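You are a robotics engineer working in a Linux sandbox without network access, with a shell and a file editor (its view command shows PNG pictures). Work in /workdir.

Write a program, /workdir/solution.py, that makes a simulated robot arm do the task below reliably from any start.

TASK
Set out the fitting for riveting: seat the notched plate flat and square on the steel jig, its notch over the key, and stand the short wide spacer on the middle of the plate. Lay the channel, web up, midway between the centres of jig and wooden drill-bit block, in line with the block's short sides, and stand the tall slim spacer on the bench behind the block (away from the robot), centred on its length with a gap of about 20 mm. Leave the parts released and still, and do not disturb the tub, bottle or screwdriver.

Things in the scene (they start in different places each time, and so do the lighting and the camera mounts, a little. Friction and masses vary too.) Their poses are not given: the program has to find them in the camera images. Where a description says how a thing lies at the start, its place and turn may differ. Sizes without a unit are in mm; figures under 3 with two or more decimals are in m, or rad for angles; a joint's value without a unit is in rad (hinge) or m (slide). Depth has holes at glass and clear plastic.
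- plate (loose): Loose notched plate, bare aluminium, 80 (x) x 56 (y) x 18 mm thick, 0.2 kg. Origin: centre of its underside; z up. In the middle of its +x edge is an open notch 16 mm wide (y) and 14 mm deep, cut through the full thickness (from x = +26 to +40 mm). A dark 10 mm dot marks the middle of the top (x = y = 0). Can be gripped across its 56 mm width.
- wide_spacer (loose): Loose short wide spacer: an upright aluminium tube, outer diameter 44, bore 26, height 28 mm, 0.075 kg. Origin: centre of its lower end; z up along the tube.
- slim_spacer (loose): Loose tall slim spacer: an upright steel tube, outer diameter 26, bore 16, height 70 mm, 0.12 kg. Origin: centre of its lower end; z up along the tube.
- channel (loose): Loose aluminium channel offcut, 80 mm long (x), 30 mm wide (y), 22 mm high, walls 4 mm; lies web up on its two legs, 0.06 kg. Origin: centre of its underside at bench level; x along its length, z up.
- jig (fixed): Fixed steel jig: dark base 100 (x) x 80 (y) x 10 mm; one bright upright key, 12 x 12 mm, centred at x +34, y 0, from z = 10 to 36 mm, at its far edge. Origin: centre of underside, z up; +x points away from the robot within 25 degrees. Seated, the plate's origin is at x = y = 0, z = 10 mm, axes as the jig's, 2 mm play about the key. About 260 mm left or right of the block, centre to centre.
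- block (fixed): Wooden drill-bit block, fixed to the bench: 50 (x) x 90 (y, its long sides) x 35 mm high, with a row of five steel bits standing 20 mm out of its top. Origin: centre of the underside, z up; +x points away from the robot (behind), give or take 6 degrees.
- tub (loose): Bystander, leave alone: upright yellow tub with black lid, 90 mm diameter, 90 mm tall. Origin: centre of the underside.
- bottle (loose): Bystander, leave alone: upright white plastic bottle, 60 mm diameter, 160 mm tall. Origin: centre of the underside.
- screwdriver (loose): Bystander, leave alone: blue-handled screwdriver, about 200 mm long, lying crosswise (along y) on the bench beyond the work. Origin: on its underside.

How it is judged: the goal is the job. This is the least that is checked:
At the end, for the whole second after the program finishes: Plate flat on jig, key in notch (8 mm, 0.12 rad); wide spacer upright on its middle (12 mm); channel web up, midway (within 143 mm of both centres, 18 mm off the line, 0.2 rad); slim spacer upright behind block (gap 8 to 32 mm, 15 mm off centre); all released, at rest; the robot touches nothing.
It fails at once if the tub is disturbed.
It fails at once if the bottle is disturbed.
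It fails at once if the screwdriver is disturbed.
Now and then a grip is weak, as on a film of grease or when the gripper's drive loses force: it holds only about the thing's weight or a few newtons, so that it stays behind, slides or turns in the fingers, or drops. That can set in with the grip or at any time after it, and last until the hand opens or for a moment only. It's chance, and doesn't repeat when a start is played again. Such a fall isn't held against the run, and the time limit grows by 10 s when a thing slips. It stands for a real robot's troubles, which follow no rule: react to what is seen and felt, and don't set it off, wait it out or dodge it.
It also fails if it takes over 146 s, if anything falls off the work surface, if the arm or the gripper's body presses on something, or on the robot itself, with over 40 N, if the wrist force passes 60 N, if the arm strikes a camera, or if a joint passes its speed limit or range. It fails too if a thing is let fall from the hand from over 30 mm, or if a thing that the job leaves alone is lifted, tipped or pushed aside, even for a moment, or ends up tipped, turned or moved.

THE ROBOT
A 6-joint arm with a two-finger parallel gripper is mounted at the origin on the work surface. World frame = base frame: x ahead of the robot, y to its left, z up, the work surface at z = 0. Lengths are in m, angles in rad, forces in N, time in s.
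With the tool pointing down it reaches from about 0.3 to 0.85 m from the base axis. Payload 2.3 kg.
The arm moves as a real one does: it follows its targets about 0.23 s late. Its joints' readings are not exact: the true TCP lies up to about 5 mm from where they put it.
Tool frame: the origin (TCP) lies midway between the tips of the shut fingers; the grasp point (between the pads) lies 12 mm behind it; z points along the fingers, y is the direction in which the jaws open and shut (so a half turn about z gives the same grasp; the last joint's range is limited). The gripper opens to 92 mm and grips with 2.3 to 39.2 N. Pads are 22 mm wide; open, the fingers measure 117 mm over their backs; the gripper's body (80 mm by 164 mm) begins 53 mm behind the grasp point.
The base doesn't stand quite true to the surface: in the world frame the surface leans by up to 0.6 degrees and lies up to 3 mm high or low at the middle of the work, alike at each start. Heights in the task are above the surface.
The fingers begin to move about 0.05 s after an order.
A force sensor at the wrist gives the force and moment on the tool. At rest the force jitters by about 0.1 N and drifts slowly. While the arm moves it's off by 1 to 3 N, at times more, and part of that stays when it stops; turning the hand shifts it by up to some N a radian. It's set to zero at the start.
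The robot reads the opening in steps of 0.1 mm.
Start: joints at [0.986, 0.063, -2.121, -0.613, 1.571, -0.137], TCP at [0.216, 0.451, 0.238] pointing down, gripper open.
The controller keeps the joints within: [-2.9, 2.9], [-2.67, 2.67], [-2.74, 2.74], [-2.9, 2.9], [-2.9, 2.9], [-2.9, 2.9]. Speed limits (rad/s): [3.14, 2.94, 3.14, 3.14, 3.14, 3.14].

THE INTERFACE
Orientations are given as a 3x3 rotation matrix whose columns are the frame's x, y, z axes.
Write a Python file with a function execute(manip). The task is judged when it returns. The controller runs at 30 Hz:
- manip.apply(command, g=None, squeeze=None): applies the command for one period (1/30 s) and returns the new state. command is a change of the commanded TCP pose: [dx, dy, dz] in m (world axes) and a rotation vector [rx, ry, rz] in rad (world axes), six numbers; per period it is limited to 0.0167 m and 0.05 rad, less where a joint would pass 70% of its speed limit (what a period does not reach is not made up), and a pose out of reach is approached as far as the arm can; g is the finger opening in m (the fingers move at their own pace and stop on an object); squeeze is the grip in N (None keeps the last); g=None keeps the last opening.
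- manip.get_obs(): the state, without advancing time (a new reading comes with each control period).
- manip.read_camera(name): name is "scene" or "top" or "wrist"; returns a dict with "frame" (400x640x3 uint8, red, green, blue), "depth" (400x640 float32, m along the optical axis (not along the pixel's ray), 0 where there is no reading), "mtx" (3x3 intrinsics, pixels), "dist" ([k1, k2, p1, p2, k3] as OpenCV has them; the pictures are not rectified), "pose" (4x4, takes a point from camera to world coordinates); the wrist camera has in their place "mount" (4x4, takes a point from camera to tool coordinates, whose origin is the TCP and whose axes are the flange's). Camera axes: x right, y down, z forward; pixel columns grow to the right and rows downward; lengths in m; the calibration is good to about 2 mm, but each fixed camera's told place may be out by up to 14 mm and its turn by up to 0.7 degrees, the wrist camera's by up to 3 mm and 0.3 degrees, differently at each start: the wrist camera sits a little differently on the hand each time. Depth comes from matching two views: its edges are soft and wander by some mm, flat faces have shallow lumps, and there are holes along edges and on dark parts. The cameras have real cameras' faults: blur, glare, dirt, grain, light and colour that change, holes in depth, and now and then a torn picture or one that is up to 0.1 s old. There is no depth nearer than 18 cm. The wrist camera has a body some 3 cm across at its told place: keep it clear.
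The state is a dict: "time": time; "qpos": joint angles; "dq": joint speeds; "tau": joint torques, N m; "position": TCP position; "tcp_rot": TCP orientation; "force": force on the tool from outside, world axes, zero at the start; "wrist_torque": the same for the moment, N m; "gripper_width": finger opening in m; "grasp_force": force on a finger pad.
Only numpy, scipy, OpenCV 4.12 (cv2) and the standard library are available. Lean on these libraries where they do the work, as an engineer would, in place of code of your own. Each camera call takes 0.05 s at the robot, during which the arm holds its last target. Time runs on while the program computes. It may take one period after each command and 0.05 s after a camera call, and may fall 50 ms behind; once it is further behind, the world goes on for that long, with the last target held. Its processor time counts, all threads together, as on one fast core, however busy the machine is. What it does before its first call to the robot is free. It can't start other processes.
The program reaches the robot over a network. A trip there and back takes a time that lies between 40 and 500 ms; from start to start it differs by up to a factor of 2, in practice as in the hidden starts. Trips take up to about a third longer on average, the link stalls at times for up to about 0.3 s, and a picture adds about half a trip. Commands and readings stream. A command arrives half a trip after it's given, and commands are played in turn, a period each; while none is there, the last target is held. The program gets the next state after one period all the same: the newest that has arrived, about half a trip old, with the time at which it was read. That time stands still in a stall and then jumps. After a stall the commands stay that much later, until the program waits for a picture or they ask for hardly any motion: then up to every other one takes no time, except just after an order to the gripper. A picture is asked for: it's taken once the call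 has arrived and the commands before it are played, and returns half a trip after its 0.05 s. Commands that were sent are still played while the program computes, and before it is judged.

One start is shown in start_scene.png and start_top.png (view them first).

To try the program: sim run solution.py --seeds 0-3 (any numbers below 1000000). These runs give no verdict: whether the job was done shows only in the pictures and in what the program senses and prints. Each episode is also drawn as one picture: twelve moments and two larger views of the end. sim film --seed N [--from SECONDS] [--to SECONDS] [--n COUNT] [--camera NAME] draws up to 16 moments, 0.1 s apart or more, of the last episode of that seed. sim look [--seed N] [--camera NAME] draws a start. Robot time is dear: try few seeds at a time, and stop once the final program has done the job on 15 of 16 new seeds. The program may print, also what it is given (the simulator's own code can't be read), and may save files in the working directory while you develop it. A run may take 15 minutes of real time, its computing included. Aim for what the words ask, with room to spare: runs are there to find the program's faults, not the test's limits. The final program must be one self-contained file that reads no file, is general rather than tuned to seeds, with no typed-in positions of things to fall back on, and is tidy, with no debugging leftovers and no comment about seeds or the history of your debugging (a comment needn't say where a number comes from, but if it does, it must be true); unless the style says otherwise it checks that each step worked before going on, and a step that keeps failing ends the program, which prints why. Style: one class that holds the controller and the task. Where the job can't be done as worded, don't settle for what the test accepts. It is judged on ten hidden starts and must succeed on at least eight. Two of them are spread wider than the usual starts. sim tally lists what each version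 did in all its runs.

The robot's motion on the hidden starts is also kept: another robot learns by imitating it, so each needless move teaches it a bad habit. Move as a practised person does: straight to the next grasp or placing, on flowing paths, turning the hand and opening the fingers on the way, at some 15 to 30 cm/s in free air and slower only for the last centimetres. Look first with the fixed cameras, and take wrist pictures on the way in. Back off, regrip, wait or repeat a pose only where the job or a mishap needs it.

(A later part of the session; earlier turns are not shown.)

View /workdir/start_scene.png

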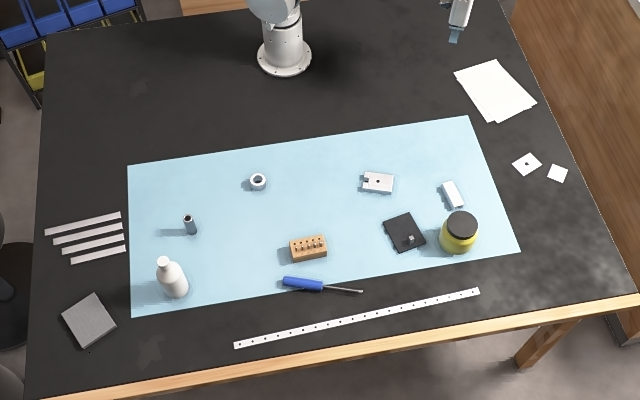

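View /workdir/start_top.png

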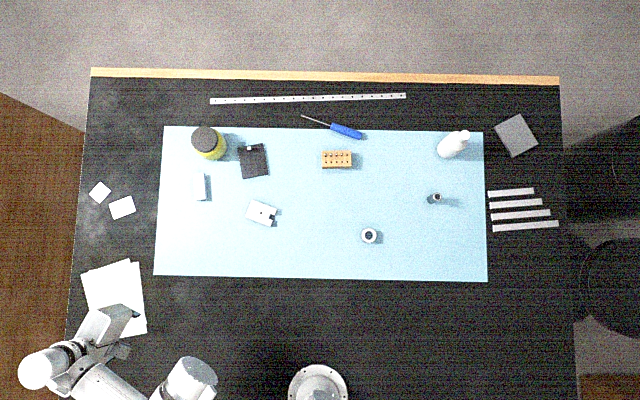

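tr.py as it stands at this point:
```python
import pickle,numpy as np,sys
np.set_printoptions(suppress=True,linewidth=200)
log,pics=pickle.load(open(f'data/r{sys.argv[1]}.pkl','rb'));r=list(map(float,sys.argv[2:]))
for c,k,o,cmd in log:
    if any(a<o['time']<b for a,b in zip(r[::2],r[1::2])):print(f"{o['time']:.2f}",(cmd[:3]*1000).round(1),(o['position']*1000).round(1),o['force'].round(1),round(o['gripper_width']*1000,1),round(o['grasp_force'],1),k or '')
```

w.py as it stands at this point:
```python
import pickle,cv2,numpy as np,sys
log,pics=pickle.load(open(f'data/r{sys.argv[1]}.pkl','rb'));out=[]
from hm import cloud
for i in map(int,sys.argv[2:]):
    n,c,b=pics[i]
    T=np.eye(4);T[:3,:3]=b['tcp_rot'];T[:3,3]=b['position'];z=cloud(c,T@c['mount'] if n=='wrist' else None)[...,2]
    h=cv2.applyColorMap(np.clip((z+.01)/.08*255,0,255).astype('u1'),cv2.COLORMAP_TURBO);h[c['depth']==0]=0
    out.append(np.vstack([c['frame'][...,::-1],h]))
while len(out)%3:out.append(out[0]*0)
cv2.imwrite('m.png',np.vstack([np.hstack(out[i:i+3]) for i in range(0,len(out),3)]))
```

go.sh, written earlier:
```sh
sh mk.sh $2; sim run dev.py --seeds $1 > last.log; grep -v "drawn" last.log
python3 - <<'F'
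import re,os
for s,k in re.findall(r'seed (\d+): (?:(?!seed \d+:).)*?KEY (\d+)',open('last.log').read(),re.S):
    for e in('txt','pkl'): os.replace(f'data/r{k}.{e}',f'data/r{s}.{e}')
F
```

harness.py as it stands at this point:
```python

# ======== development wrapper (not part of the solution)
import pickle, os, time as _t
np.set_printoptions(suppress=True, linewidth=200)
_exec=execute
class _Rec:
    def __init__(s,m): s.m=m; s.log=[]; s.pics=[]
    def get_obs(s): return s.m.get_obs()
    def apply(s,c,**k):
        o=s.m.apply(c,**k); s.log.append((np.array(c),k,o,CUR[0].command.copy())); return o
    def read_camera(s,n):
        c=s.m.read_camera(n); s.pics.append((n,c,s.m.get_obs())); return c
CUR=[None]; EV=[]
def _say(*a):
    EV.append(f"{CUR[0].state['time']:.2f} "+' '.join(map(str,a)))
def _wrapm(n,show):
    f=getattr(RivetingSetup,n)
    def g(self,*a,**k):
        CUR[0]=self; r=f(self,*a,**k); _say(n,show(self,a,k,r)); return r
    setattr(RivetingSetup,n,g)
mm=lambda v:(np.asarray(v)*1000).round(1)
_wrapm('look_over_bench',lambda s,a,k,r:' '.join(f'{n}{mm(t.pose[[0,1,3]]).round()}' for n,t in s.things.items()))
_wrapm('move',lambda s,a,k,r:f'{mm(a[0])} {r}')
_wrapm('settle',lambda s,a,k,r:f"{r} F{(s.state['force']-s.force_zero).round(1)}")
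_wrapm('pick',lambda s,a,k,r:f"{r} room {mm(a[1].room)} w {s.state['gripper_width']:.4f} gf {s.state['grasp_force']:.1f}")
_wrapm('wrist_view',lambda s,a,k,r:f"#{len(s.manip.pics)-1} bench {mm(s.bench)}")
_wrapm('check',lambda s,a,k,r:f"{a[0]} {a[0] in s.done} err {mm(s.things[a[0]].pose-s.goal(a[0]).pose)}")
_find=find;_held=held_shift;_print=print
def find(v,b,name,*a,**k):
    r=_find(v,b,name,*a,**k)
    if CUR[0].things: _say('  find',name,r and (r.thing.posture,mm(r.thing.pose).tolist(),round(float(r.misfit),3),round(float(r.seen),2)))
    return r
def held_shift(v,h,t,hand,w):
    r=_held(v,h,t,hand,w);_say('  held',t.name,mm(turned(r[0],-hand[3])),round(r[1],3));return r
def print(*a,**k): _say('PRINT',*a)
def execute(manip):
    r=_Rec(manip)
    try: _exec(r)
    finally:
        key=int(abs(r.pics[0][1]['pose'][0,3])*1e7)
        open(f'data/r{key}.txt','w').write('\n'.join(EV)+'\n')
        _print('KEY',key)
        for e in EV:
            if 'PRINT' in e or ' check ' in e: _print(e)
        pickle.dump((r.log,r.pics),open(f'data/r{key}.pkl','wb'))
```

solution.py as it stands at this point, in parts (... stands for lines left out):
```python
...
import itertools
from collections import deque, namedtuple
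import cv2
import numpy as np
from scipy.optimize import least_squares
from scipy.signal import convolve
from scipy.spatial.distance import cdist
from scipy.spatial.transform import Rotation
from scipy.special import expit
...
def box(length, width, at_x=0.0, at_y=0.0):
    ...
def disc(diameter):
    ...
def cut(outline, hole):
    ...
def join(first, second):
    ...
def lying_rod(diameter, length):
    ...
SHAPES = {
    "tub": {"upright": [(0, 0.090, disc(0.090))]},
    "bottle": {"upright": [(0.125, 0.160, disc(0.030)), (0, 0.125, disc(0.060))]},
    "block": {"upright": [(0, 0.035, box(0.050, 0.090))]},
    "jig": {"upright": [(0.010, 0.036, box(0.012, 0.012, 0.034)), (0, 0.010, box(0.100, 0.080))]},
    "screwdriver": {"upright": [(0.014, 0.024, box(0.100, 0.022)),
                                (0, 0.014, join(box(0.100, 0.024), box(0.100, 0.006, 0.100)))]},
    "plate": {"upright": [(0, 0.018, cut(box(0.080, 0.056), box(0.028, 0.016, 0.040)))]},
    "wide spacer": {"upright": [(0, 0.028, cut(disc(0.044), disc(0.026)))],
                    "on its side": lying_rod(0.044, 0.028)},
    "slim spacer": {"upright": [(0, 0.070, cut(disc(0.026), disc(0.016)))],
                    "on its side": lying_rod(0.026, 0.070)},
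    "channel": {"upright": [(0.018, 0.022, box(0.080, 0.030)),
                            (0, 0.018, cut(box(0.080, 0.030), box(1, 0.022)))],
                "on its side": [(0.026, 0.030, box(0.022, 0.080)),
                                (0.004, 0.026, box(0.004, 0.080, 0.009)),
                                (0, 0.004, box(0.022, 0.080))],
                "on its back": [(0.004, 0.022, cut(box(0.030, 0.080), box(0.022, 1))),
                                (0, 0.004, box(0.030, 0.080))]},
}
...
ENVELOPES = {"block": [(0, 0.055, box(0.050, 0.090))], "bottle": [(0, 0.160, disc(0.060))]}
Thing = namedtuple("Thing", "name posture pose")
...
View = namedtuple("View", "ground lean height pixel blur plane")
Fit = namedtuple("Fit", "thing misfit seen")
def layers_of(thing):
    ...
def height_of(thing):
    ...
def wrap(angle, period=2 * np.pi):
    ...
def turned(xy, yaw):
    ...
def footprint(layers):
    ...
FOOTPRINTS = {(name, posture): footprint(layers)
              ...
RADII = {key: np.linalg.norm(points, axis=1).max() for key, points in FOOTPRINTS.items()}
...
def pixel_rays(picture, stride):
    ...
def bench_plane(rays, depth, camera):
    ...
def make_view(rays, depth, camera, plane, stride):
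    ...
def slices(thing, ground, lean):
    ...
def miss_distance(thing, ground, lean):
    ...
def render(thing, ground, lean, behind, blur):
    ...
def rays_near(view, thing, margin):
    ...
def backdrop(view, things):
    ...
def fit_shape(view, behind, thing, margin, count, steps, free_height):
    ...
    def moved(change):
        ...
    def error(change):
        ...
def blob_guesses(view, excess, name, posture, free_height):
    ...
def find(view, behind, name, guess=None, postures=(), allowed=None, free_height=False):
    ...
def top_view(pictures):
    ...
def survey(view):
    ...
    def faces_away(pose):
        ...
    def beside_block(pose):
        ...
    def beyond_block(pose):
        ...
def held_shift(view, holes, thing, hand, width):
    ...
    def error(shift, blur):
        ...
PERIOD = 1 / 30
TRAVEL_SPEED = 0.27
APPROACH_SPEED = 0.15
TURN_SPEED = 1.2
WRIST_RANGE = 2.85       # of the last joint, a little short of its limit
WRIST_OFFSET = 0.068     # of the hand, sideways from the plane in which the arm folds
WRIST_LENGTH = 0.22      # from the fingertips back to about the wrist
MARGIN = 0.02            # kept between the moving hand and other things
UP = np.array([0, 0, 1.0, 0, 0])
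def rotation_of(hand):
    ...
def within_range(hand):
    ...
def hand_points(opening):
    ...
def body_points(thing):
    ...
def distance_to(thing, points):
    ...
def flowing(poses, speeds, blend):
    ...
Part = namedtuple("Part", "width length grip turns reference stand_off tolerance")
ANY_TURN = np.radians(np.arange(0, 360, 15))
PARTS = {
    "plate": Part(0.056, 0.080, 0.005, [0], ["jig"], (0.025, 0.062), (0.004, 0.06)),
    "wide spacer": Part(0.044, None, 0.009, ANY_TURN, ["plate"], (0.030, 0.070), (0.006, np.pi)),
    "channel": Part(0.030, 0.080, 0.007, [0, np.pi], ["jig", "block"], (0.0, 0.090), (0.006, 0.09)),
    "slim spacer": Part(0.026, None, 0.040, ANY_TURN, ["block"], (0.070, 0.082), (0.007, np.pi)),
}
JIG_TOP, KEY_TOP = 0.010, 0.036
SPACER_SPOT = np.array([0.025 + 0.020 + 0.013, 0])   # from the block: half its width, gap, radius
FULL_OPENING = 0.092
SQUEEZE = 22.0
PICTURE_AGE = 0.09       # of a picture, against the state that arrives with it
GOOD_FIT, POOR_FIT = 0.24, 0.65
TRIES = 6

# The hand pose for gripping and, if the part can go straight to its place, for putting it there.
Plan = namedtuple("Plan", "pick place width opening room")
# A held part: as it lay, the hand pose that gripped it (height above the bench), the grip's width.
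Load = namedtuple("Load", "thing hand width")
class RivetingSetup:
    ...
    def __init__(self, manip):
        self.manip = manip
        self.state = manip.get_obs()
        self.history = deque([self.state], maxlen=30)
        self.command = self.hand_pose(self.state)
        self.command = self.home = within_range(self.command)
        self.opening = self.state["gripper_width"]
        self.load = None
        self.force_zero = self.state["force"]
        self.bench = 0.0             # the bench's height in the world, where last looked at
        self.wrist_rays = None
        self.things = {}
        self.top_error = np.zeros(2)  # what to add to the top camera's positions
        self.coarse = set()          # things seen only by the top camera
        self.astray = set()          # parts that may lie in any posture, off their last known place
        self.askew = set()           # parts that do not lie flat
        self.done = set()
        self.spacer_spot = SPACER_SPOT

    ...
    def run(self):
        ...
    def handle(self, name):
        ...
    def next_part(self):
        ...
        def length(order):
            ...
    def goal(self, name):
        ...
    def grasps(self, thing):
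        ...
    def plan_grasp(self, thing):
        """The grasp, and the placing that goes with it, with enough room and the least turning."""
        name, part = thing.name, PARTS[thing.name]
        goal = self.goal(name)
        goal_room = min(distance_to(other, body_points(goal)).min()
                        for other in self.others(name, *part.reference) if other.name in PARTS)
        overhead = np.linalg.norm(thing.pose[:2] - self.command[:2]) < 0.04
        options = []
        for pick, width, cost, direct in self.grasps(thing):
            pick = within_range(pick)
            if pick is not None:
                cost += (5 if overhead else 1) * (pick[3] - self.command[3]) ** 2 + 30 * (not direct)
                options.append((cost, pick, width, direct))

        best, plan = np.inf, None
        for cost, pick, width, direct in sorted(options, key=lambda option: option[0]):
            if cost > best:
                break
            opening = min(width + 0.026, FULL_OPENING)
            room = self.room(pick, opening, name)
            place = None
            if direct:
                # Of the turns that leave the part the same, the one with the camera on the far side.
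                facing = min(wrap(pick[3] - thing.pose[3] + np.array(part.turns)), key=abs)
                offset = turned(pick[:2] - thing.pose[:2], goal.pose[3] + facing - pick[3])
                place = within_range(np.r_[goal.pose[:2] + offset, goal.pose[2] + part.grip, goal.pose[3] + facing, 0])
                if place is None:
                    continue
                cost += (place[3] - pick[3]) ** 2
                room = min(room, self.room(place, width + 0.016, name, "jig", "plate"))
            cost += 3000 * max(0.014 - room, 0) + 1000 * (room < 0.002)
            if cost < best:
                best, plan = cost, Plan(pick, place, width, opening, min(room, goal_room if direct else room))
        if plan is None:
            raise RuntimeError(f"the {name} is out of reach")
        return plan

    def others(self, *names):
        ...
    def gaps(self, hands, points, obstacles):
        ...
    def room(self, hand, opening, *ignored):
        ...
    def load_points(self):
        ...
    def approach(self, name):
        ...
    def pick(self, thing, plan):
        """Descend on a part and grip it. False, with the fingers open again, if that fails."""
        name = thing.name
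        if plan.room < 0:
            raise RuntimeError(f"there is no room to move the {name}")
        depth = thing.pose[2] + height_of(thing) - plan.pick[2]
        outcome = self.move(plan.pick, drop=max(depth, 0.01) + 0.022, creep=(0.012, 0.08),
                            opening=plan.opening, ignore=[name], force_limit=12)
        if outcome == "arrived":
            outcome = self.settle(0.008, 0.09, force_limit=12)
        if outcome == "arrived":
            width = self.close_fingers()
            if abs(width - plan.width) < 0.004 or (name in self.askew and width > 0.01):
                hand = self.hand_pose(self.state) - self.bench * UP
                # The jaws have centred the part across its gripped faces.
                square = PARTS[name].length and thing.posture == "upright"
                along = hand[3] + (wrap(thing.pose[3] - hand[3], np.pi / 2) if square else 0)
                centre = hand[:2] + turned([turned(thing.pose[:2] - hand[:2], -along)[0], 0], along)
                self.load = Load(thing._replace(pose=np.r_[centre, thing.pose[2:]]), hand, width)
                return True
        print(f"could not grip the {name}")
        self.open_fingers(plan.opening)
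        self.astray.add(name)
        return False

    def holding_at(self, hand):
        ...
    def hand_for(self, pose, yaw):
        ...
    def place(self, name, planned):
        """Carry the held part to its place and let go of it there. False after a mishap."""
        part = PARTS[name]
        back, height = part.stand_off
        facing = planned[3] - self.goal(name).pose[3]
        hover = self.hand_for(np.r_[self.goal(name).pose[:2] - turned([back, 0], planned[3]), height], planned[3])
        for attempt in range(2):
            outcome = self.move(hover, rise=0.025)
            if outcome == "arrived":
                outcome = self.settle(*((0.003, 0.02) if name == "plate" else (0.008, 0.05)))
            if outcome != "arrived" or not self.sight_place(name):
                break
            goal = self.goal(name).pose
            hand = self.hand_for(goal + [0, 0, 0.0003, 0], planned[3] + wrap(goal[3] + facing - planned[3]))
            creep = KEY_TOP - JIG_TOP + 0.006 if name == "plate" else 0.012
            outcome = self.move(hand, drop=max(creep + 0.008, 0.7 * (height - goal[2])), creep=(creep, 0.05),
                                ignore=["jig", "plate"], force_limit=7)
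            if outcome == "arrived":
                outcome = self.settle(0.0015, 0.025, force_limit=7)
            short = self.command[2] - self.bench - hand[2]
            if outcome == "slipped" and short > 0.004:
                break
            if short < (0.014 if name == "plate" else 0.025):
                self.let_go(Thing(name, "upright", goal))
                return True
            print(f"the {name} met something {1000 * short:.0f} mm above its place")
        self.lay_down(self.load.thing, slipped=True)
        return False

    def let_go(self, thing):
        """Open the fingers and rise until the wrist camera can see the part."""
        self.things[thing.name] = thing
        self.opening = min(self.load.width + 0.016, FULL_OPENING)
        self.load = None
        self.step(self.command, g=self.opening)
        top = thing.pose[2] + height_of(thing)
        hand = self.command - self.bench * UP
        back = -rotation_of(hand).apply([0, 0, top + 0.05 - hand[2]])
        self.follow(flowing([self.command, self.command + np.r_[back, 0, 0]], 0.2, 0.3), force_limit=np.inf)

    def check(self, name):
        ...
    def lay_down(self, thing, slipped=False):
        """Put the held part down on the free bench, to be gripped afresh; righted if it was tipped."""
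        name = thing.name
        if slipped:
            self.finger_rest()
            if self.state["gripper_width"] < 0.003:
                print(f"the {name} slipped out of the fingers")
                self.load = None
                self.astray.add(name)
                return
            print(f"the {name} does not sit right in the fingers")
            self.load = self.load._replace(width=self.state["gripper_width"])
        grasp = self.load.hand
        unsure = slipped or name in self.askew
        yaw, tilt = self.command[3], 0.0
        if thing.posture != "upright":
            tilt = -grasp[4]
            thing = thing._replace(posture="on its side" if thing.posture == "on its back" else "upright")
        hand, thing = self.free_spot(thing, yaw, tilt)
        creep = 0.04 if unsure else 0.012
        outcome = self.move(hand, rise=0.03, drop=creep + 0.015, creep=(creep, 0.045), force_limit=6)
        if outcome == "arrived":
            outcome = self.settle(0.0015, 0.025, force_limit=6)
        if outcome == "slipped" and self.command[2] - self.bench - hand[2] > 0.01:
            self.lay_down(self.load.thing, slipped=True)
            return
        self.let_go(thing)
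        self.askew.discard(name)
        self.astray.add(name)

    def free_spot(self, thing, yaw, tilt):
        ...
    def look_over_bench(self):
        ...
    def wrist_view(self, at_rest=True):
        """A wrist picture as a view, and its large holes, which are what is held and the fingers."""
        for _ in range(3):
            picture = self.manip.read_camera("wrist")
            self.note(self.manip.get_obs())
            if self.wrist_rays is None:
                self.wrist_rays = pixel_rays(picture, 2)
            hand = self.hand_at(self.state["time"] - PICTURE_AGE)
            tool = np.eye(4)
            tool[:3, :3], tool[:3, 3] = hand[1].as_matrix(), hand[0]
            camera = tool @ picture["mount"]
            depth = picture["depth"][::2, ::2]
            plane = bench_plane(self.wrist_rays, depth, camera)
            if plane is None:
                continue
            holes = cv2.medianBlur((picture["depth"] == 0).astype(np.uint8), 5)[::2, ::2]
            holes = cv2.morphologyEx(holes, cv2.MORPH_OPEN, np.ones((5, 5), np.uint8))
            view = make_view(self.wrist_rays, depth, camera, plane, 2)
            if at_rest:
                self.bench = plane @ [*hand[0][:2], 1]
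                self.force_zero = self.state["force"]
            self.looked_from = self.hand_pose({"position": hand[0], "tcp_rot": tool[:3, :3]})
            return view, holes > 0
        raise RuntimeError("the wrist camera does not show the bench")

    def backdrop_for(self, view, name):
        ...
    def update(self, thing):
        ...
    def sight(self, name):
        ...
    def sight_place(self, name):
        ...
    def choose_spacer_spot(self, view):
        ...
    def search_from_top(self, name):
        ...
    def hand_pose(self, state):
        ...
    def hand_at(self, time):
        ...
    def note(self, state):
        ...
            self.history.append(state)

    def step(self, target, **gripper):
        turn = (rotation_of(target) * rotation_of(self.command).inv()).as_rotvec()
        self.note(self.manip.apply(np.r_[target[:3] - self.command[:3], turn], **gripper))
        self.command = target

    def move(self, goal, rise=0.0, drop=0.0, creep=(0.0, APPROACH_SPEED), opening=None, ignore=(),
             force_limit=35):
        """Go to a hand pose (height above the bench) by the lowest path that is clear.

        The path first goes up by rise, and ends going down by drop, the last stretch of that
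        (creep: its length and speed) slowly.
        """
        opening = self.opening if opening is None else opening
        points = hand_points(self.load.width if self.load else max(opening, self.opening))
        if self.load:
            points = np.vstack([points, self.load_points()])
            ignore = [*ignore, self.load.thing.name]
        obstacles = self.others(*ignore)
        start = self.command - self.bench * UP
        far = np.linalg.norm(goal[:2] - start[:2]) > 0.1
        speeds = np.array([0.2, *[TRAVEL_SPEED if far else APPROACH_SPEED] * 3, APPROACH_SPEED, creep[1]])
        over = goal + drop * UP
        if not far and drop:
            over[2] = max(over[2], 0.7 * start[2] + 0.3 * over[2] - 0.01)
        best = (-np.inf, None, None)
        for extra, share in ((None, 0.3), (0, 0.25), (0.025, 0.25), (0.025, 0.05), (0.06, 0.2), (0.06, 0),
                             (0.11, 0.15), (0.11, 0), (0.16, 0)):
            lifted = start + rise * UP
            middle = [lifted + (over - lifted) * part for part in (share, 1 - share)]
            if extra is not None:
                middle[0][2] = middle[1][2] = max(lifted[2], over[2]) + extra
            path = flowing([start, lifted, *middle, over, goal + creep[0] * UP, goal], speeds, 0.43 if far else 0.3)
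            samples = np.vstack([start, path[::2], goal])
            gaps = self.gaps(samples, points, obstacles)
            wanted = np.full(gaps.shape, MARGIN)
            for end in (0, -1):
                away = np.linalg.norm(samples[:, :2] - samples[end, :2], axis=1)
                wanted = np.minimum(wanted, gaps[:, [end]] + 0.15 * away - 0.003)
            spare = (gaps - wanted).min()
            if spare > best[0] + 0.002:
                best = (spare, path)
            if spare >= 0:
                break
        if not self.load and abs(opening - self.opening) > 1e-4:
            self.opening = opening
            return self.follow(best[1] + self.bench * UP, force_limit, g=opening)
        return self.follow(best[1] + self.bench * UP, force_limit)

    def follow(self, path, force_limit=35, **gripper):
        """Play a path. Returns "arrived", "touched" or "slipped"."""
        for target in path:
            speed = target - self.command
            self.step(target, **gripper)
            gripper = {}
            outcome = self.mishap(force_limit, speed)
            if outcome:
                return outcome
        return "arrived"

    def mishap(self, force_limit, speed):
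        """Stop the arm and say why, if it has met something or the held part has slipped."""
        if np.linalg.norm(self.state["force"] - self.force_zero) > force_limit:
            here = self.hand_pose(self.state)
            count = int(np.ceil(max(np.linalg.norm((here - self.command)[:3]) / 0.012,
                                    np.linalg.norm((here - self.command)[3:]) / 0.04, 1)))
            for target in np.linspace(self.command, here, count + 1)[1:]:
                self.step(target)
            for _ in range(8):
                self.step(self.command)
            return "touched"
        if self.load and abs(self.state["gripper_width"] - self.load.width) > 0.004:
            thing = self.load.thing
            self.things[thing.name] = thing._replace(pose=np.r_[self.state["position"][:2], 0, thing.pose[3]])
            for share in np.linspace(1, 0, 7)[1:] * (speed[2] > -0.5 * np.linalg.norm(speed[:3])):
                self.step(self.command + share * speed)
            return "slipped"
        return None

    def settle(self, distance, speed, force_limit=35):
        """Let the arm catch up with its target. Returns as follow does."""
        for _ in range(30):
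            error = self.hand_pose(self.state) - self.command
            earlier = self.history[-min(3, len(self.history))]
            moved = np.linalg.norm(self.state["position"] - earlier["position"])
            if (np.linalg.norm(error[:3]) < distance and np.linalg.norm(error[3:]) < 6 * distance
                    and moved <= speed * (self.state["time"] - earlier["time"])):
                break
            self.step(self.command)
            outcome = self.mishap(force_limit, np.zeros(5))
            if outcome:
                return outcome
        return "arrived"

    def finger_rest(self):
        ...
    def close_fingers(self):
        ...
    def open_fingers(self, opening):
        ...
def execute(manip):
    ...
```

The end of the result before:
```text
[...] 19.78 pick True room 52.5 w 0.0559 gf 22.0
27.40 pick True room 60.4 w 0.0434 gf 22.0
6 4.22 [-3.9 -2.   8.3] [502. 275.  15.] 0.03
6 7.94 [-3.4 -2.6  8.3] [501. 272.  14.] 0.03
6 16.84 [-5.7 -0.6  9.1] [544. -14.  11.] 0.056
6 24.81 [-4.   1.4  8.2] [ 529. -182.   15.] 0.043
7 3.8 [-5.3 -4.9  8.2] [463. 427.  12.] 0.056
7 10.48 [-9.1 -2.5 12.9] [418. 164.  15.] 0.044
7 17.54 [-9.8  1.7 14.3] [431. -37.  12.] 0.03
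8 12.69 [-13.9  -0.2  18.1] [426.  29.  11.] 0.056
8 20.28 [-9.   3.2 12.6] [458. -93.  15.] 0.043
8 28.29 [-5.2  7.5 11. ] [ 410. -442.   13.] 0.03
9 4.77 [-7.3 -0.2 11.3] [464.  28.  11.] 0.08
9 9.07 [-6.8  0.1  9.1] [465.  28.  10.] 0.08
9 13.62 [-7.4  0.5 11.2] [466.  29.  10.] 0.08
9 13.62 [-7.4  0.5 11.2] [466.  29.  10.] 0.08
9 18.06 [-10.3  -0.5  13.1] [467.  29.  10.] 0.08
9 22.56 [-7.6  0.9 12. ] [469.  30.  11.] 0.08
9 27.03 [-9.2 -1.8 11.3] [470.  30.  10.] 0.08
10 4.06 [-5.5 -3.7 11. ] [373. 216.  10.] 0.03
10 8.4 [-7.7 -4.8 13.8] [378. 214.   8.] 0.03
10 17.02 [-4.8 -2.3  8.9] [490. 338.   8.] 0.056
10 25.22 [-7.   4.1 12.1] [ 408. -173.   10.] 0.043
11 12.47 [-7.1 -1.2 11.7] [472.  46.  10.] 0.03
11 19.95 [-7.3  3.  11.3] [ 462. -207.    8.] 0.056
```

```bash
cd /workdir; head -22 data/r6.txt | cut -c1-150; python3 tr.py 6 4.1 5.2;  python3 - <<'E'
s=open('p2.py').read()
def R(a,b,n=1):
    global s
    assert s.count(a)>=1,a
    s=s.replace(a,b)
R("30 * (not direct)","120 * (not direct)")
R("3000 * max(0.014 - room, 0) +","1.5e6 * max(0.014 - room, 0) ** 2 +")
R('''        self.force_zero = self.state["force"]
        self.bench''','''        self.bench''')
R('''                self.force_zero = self.state["force"]
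''','')
a=s.index('    def follow');b=s.index('        if self.load and abs(self.state["gripper_width"]')
s=s[:a]+'''    def follow(self, path, feel=False, **gripper):
        """Play a path, feeling for contact on the way down if asked to.

        Returns "arrived", "touched" or "slipped".
        """
        for target in path:
            speed = target - self.command
            self.step(target, **gripper)
            gripper = {}
            outcome = self.mishap(feel and speed[2] < 0 and target[2] < path[-1, 2] + 0.05, speed)
            if outcome:
                return outcome
        return "arrived"

    def mishap(self, feel, speed):
        """Stop the arm and say why, if it has met something or the held part has slipped."""
        force = self.state["force"]
        lately = max(state["force"][2] for state in list(self.history)[-16:-7] or [self.state])
        if np.linalg.norm(force) > FORCE_LIMIT or (feel and force[2] > lately + CONTACT_FORCE):
            here = self.hand_pose(self.state)
            count = int(np.ceil(max(np.linalg.norm((here - self.command)[:3]) / 0.012,
                                    np.linalg.norm((here - self.command)[3:]) / 0.04, 1)))
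            for target in np.linspace(self.command, here, count + 1)[1:]:
                self.step(target)
            return "touched"
'''+s[b:]
R('''SQUEEZE = 22.0
''','''SQUEEZE = 22.0
CONTACT_FORCE, FORCE_LIMIT = 5.0, 38.0
''')
R('''opening=None, ignore=(),
             force_limit=35):''','''opening=None, ignore=()):''')
R('''        if not self.load and abs(opening - self.opening) > 1e-4:
            self.opening = opening
            return self.follow(best[1] + self.bench * UP, force_limit, g=opening)
        return self.follow(best[1] + self.bench * UP, force_limit)
''','''        gripper = {"g": opening} if opening != self.opening else {}
        self.opening = opening
        return self.follow(best[1] + self.bench * UP, feel=drop > 0, **gripper)
''')
R("def settle(self, distance, speed, force_limit=35)","def settle(self, distance, speed, feel=False)")
R("self.mishap(force_limit, np.zeros(5))","self.mishap(feel, np.zeros(5))")
R(", force_limit=np.inf)",")")
R("ignore=[name], force_limit=12)","ignore=[name])");R("0.09, force_limit=12","0.09, feel=True")
R('''ignore=["jig", "plate"], force_limit=7)''','''ignore=["jig", "plate"])''');R("0.025, force_limit=7","0.025, feel=True")
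R("0.045), force_limit=6)","0.045))");R("0.025, force_limit=6","0.025, feel=True")
R('''        if outcome == "slipped" and self.command[2] - self.bench - hand[2] > 0.01:
            self.lay_down(self.load.thing, slipped=True)
            return
''','''        short = np.linalg.norm((self.hand_pose(self.state) - self.bench * UP - hand)[:3])
        if outcome == "slipped" and short > 0.01:
            self.lay_down(self.load.thing, slipped=True)
            return
        if short > 0.05:
            raise RuntimeError(f"the hand met something while carrying the {name}")
''')
R('''            short = self.command[2] - self.bench - hand[2]
''','''            short = self.state["position"][2] - self.bench - hand[2]
''')
open('p2.py','w').write(s)
s=open('harness.py').read()
R("(s.state['force']-s.force_zero)","s.state['force']")
open('harness.py','w').write(s)
E
cat > x2.py <<'E'
# injected drops: let each part go once, part-way through its carry
_ap=_Rec.apply; _D=dict(done=set(),n=0,re=0)
def _apply(s,c,**k):
    r=CUR[0]
    if _D['re']:
        _D['re']-=1
        if not _D['re']: k=dict(k,g=0.0)
    if r.load and r.load.thing.name not in _D['done']:
        _D['n']+=1
        if _D['n']>DELAY:
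            _D['done'].add(r.load.thing.name);_D['n']=0;_D['re']=3;k=dict(k,g=r.load.width+.003);_say('PRINT inject',r.load.thing.name)
    return _ap(s,c,**k)
_Rec.apply=_apply
DELAY=28
E
sh go.sh 9; sh go.sh 11 x2.py
```

```text
0.00 look_over_bench tub[716. 350. 938.] bottle[  730.  -387. -2250.] block[680. 158. -70.] screwdriver[ 835.   -7. 1705.] plate[  542.    -9. -2407.]
2.30 move [495.6 279.   85.  -65.    0. ] arrived
2.71 settle arrived F[ 0.4 -0.1 -0.7]
2.85 wrist_view #2 bench 5.9
2.85   find channel ('upright', [501.0, 274.5, 0.0, -27.1], 0.073, 1.07)
3.68 move [501.  274.5   7.  -27.1   0. ] arrived
3.73 settle arrived F[ 0.4 -0.1 -0.4]
4.14 pick True room 17.0 w 0.0298 gf 22.0
4.88 move [689.1  24.3  99.  -69.5   0. ] slipped
4.94 PRINT the channel slipped out of the fingers
5.81 move [503.6 271.1 150.  -35.2   0. ] arrived
5.98 settle arrived F[0.1 0.8 0.4]
6.11 wrist_view #3 bench 5.0
6.11   find channel ('upright', [499.8, 271.9, -0.7, 3115.1], 0.067, 1.04)
7.42 move [499.8 271.9   7.  -26.5   0. ] arrived
7.47 settle arrived F[ 1.1 -0.8 -0.9]
7.88 pick True room 17.0 w 0.0298 gf 22.0
9.68 move [689.1  24.3  99.1 -69.5   0. ] arrived
9.92 settle arrived F[ 0.1  0.2 -0.8]
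10.03 wrist_view #4 bench 4.4
10.03   held channel [-0.2 -0.5] 0.029
10.03   find jig ('upright', [684.4, -107.8, 0.0, -120.1], 0.1, 0.95)
4.11 [501.  274.5  12.9] [501.7 274.8  14.9] [-1.7 -1.   3.7] 29.8 22.0 
4.14 [501.  274.5  12.9] [501.8 274.9  14.9] [-3.  -1.4  5.7] 29.8 22.0 
4.18 [501.  274.5  12.9] [501.9 274.9  14.9] [-3.4 -1.7  7. ] 29.8 22.0 
4.22 [501.  274.5  12.9] [501.9 274.9  14.9] [-3.9 -2.   8.3] 29.8 22.0 
4.24 [501.  274.5  13.2] [501.9 274.9  14.9] [-3.8 -1.8  8. ] 29.8 22.0 
4.28 [501.  274.5  13.8] [501.9 274.9  14.9] [ 0.3 -0.   1.4] 29.8 22.0 
4.31 [501.1 274.5  14.9] [501.9 274.9  14.8] [-0.2 -0.2  0.7] 29.9 9.3 
4.35 [501.1 274.4  16.9] [501.8 274.9  14.6] [0.2 0.3 0.1] 30.0 2.6 
4.38 [501.3 274.1  19.7] [501.8 274.9  14.5] [0.3 0.  0.1] 30.0 1.9 
4.41 [501.8 273.5  23.4] [501.8 274.9  14.5] [ 0.2 -0.2 -0.4] 30.0 1.8 
4.45 [502.6 272.4  28. ] [501.7 274.8  14.4] [ 0.4  0.4 -0.3] 30.0 1.8 
4.47 [503.9 270.6  33.2] [501.5 274.7  14.4] [ 0.4 -0.3 -0.5] 30.0 1.7 
4.52 [505.9 268.1  38.9] [501.2 274.6  15. ] [-0.2 -0.6 -0.8] 30.0 1.7 
4.54 [508.3 264.8  44.8] [501.2 274.4  15.9] [-0.4 -0.1 -0.4] 30.0 1.7 
4.58 [511.4 260.7  50.8] [501.4 274.1  17.7] [-0.1 -0.4 -0.3] 30.0 1.7 
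4.61 [514.8 256.1  56.8] [501.8 273.5  20.4] [-0.3 -0.  -0.3] 30.0 1.7 
4.65 [518.6 251.1  62.7] [502.8 272.2  24.8] [-0.7 -0.2 -0. ] 26.9 0.0 
4.67 [522.6 245.8  68.6] [503.6 271.1  28. ] [-0.3 -0.2  0.5] 20.5 0.0 
4.71 [526.7 240.3  74.4] [505.1 269.2  32.8] [-0.5 -0.1  1. ] 11.7 0.0 
4.74 [530.1 235.8  79.3] [506.9 266.8  37.8] [0.  0.2 0.4] 5.8 0.0 
4.78 [532.9 232.2  83.2] [508.9 263.7  43. ] [ 0.6 -0.   0.6] 2.9 0.0 
4.82 [534.9 229.4  86.1] [512.2 259.4  49.8] [0.7 0.2 0.3] 1.2 0.0 
4.84 [536.3 227.6  88. ] [514.5 256.5  54. ] [ 0.8  0.1 -0.2] 0.7 0.0 
4.88 [536.9 226.7  89. ] [517.9 252.5  59.8] [ 1.1 -0.2 -0.5] 0.4 0.0 
4.92 [536.9 226.7  89. ] [522.2 247.5  66.8] [ 1.2  0.1 -0.2] 0.4 0.0 
4.94 [536.9 226.7  89. ] [524.8 244.7  70.8] [0.7 0.3 0.3] 0.4 0.0 
4.97 [536.9 226.7  89. ] [527.9 241.2  75.6] [ 0.8 -1.1  0.2] 0.4 0.0 {'g': 0.092}
5.02 [536.9 226.8  89.1] [531.2 237.4  80.8] [1.1 0.1 1.1] 0.4 0.0 
5.05 [536.7 227.   89.4] [533.3 235.   83.9] [ 0.3 -0.9  1. ] 0.4 0.0 
5.08 [536.3 227.5  90.3] [534.4 233.5  85.7] [ 1.  -1.   0.5] 1.0 0.0 
5.12 [535.6 228.6  91.8] [535.5 231.5  87.4] [ 1.2 -0.9  0.1] 4.0 0.0 
5.15 [534.4 230.1  94.1] [535.8 230.4  88. ] [ 0.6 -0.4 -0.2] 7.6 0.0 
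5.17 [532.9 232.1  97.1] [535.8 229.8  88. ] [ 0.5 -0.8  0. ] 10.5 0.0 
seed 9: ran (47.92 s, 0.27 s of it while the program computed)
  peaks (forces smoothed over 0.04 s; joint_speed as a share of its limit): {'wrist_N': 15.41, 'joint_speed': 0.38}
  printed:
    KEY 4273221
    5.42 PRINT the plate slipped out of the fingers
    22.93 check plate True err [-0.3  0.1 -0.6 -6.3]
    30.82 check channel True err [-0.5 -0.3 -0.8 -2.1]
    38.62 check slim spacer True err [ 0.9  0.9 -2.9  0. ]
    46.23 check wide spacer True err [-0.1  0.6 -2.1  0. ]
1 run
seed 11: ran (8.45 s, 0.33 s of it while the program computed)
  peaks (forces smoothed over 0.04 s; joint_speed as a share of its limit): {'wrist_N': 6.58, 'joint_speed': 0.18}
  printed:
    KEY 4145231
    4.94 PRINT inject slim spacer
    5.74 PRINT the slim spacer slipped out of the fingers
    7.08 PRINT stopped: there is no room to move the slim spacer
1 run
```

```bash
cd /workdir; cut -c1-170 data/r11.txt; head -32 data/r9.txt | cut -c1-150; python3 tr.py 9 4.2 5.5; python3 w.py 11 2 3; cp m.png m2.png; python3 w.py 9 2 3 4
```

View /workdir/m2.png

View /workdir/m.png

```text
0.00 look_over_bench tub[  759.   391. -2043.] bottle[ 724. -432.   75.] block[ 678.  178. -107.] screwdriver[ 812.  -60. 1684.] plate[ 463. -206.  125.] channel[471.  48
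2.35 move [571.5 387.4 120.  502.3   0. ] arrived
2.51 settle arrived F[-0.  -0.1  0.3]
2.64 wrist_view #2 bench 2.3
2.64   find slim spacer ('upright', [570.5, 385.1, 0.0, -1229.5], 0.079, 3.25)
3.54 move [570.5 385.1  40.  341.3   0. ] arrived
3.61 settle arrived F[-0.1 -0.7  0.2]
4.01 pick True room 22.0 w 0.0259 gf 22.0
4.94 PRINT inject slim spacer
5.61 move [ 665.8  176.6  124.1 -106.7    0. ] slipped
5.74 PRINT the slim spacer slipped out of the fingers
6.64 move [ 630.8  254.1  150.  -109.9    0. ] arrived
6.94 settle arrived F[0.8 0.2 0.4]
7.08 wrist_view #3 bench 1.2
7.08   find slim spacer ('on its side', [634.6, 215.7, -2.2, 1648.4], 0.124, 1.09)
7.08 PRINT stopped: there is no room to move the slim spacer
0.00 look_over_bench tub[  741.   381. -2257.] bottle[ 789. -418.  384.] block[ 712. -104.   65.] screwdriver[ 817.  -90. 1403.] plate[  475.    47. -
2.77 move [ 475.4   46.9   85.  1813.4    0. ] arrived
3.04 settle arrived F[ 0.2 -0.5 -0.1]
3.18 wrist_view #2 bench 3.7
3.18   find plate ('upright', [458.1, 41.5, 0.0, -2900.5], 0.068, 0.95)
4.12 move [ 461.2   28.9    5.  1811.8    0. ] arrived
4.18 settle arrived F[-0.1  0.8 -0.3]
4.48 pick True room 20.6 w 0.0797 gf 22.0
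5.15 move [ 461.2   88.9    7.5 1811.8    0. ] slipped
5.42 PRINT the plate slipped out of the fingers
6.52 move [ 461.9   29.8  150.  1811.8    0. ] arrived
6.72 settle arrived F[ 0.  -0.1  0. ]
6.86 wrist_view #3 bench 3.1
6.86   find plate ('upright', [459.0, 41.0, -0.5, -2895.1], 0.072, 1.02)
8.19 move [ 462.2   28.4    5.  1817.3    0. ] arrived
8.26 settle arrived F[ 0.9 -0.6 -0.2]
8.56 pick True room 19.8 w 0.0797 gf 22.0
9.76 move [ 462.2   88.4    7.4 1817.3    0. ] arrived
9.96 settle arrived F[ 0.1  0.1 -1.9]
11.43 move [ 459.4  105.2  150.  1817.3    0. ] arrived
11.62 settle arrived F[-1.  -0.5 -0.4]
11.77 wrist_view #4 bench 2.9
11.77   find plate ('upright', [459.9, 100.7, -0.5, -2886.2], 0.068, 0.98)
16.40 move [  459.9   100.7     5.  -2506.2     0. ] arrived
16.59 settle arrived F[-0.4  0.1 -1.1]
17.00 pick True room 41.9 w 0.0665 gf 17.6
20.20 move [656.9 132.3  69.  689.8   0. ] arrived
20.53 settle arrived F[-0.1 -0.7 -1.8]
20.68 wrist_view #5 bench 2.9
20.68   held plate [ 0.9 -0.7] 0.035
20.68   find jig ('upright', [674.4, 145.4, 0.0, 313.6], 0.144, 0.61)
21.82 move [672.4 145.1  17.3 693.6   0. ] arrived
4.22 [461.2  28.9   8.7] [459.2  29.2  13.3] [-0.   0.2 -0. ] 91.8 0.0 {'g': 0.0, 'squeeze': 22.0}
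4.25 [461.2  28.9   8.7] [459.3  29.1  11.9] [-0.1 -0.1 -0.4] 91.8 0.0 
4.28 [461.2  28.9   8.7] [459.6  29.1  11. ] [-0.4  0.3 -0.3] 91.8 0.0 
4.32 [461.2  28.9   8.7] [460.1  29.1  10.6] [-0.1  0.2 -0.1] 91.4 0.0 
4.35 [461.2  28.9   8.7] [460.5  29.   10.4] [-0.   0.4  0. ] 88.9 0.0 
4.38 [461.2  28.9   8.7] [460.9  29.   10.5] [-0.1  0.6 -0. ] 85.6 0.0 
4.42 [461.2  28.9   8.7] [461.3  29.   10.6] [-0.1  0.9  0.1] 81.7 0.0 
4.45 [461.2  28.9   8.7] [461.5  29.   10.7] [-0.2  0.6 -0.8] 79.7 22.0 
4.48 [461.2  28.9   8.7] [461.6  29.   10.6] [-3.   0.6  2.8] 79.7 22.0 
4.52 [461.2  28.9   8.7] [461.6  29.   10.6] [-3.8  0.5  4.4] 79.7 22.0 
4.55 [461.2  28.9   8.8] [461.7  28.9  10.6] [-5.   0.6  7.1] 79.7 22.0 
4.58 [461.2  28.9   9.4] [461.8  28.9  10.6] [-6.9  0.5 10. ] 79.7 22.0 
4.61 [461.2  28.9  10.9] [461.8  28.9  10.6] [-7.3  0.5 11. ] 79.7 22.0 
4.64 [461.2  28.9  13.5] [461.9  28.9  10.5] [-0.2  0.1  1.2] 79.8 16.5 
4.68 [461.2  28.9  17.5] [461.8  28.9  10.4] [-1.1  0.   0.7] 79.9 7.9 
4.72 [461.2  29.2  22.3] [461.9  28.9  10.4] [-1.7 -0.1  0.5] 79.9 7.0 
4.75 [461.2  30.   27.4] [461.8  28.9  10.5] [ 0.3  0.2 -0.6] 79.9 6.8 
4.78 [461.2  31.5  31.8] [461.6  29.   10.7] [ 0.4 -0.1 -0.9] 79.9 6.8 
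4.82 [461.2  34.   35.1] [461.4  29.   11.3] [ 0.7  0.3 -1.2] 79.9 6.8 
4.85 [461.2  37.5  37.2] [461.3  29.   12.6] [ 0.5  0.4 -1.7] 79.9 6.8 
4.88 [461.2  41.7  38.2] [461.3  29.   14.9] [-0.2  0.2 -0.7] 79.8 6.8 
4.92 [461.2  46.4  38.5] [461.5  29.2  18.1] [-0.1  0.6 -0.7] 79.4 6.6 
4.95 [461.2  51.4  38.5] [461.9  29.8  21.8] [-0.3  0.  -0.1] 70.8 0.0 
4.98 [461.2  56.4  38.4] [462.4  30.9  25.8] [ 0.3 -1.2  0.1] 62.1 0.0 
5.02 [461.2  60.5  38.4] [463.1  32.6  29.6] [ 0.3 -0.6 -1. ] 53.4 0.0 
5.05 [461.2  63.9  38.4] [463.7  35.   32.9] [ 0.2 -0.8 -0.5] 44.6 0.0 
5.08 [461.2  66.4  38.4] [464.   38.   35.5] [0.1 0.3 0.4] 35.9 0.0 
5.12 [461.2  68.   38.4] [463.9  41.6  37.2] [-0.3  0.3  0.9] 27.2 0.0 
5.15 [461.2  68.9  38.3] [463.3  45.5  38. ] [-0.2 -0.3  0.6] 18.4 0.0 
5.18 [461.2  68.9  38.3] [462.6  49.4  38.2] [-0.7  0.4 -0.3] 10.0 0.0 
5.22 [461.2  68.9  38.3] [461.9  53.2  38. ] [ 0.3  0.1 -0.4] 5.0 0.0 
5.25 [461.2  68.9  38.3] [461.4  56.6  37.7] [ 0.1 -0.3 -0.1] 2.4 0.0 
5.28 [461.2  68.9  38.3] [461.   59.6  37.5] [ 0.1  0.1 -0.5] 1.3 0.0 
5.32 [461.2  68.9  38.3] [460.9  62.   37.3] [ 0.4 -0.2 -0.9] 0.6 0.0 
5.35 [461.2  68.9  38.3] [460.8  63.8  37.3] [ 0.3  0.6 -0.5] 0.4 0.0 
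5.38 [461.2  68.9  38.3] [460.8  65.2  37.3] [ 0.2  0.1 -0.4] 0.4 0.0 
5.42 [461.2  68.9  38.3] [460.8  66.2  37.3] [ 0.6  0.3 -0.2] 0.4 0.0 
5.45 [461.2  68.9  38.3] [460.8  66.9  37.4] [ 0.3  0.4 -0.3] 0.4 0.0 {'g': 0.092}
5.48 [461.2  68.8  38.4] [460.8  67.4  37.5] [-0.2  0.  -0.3] 0.4 0.0
```

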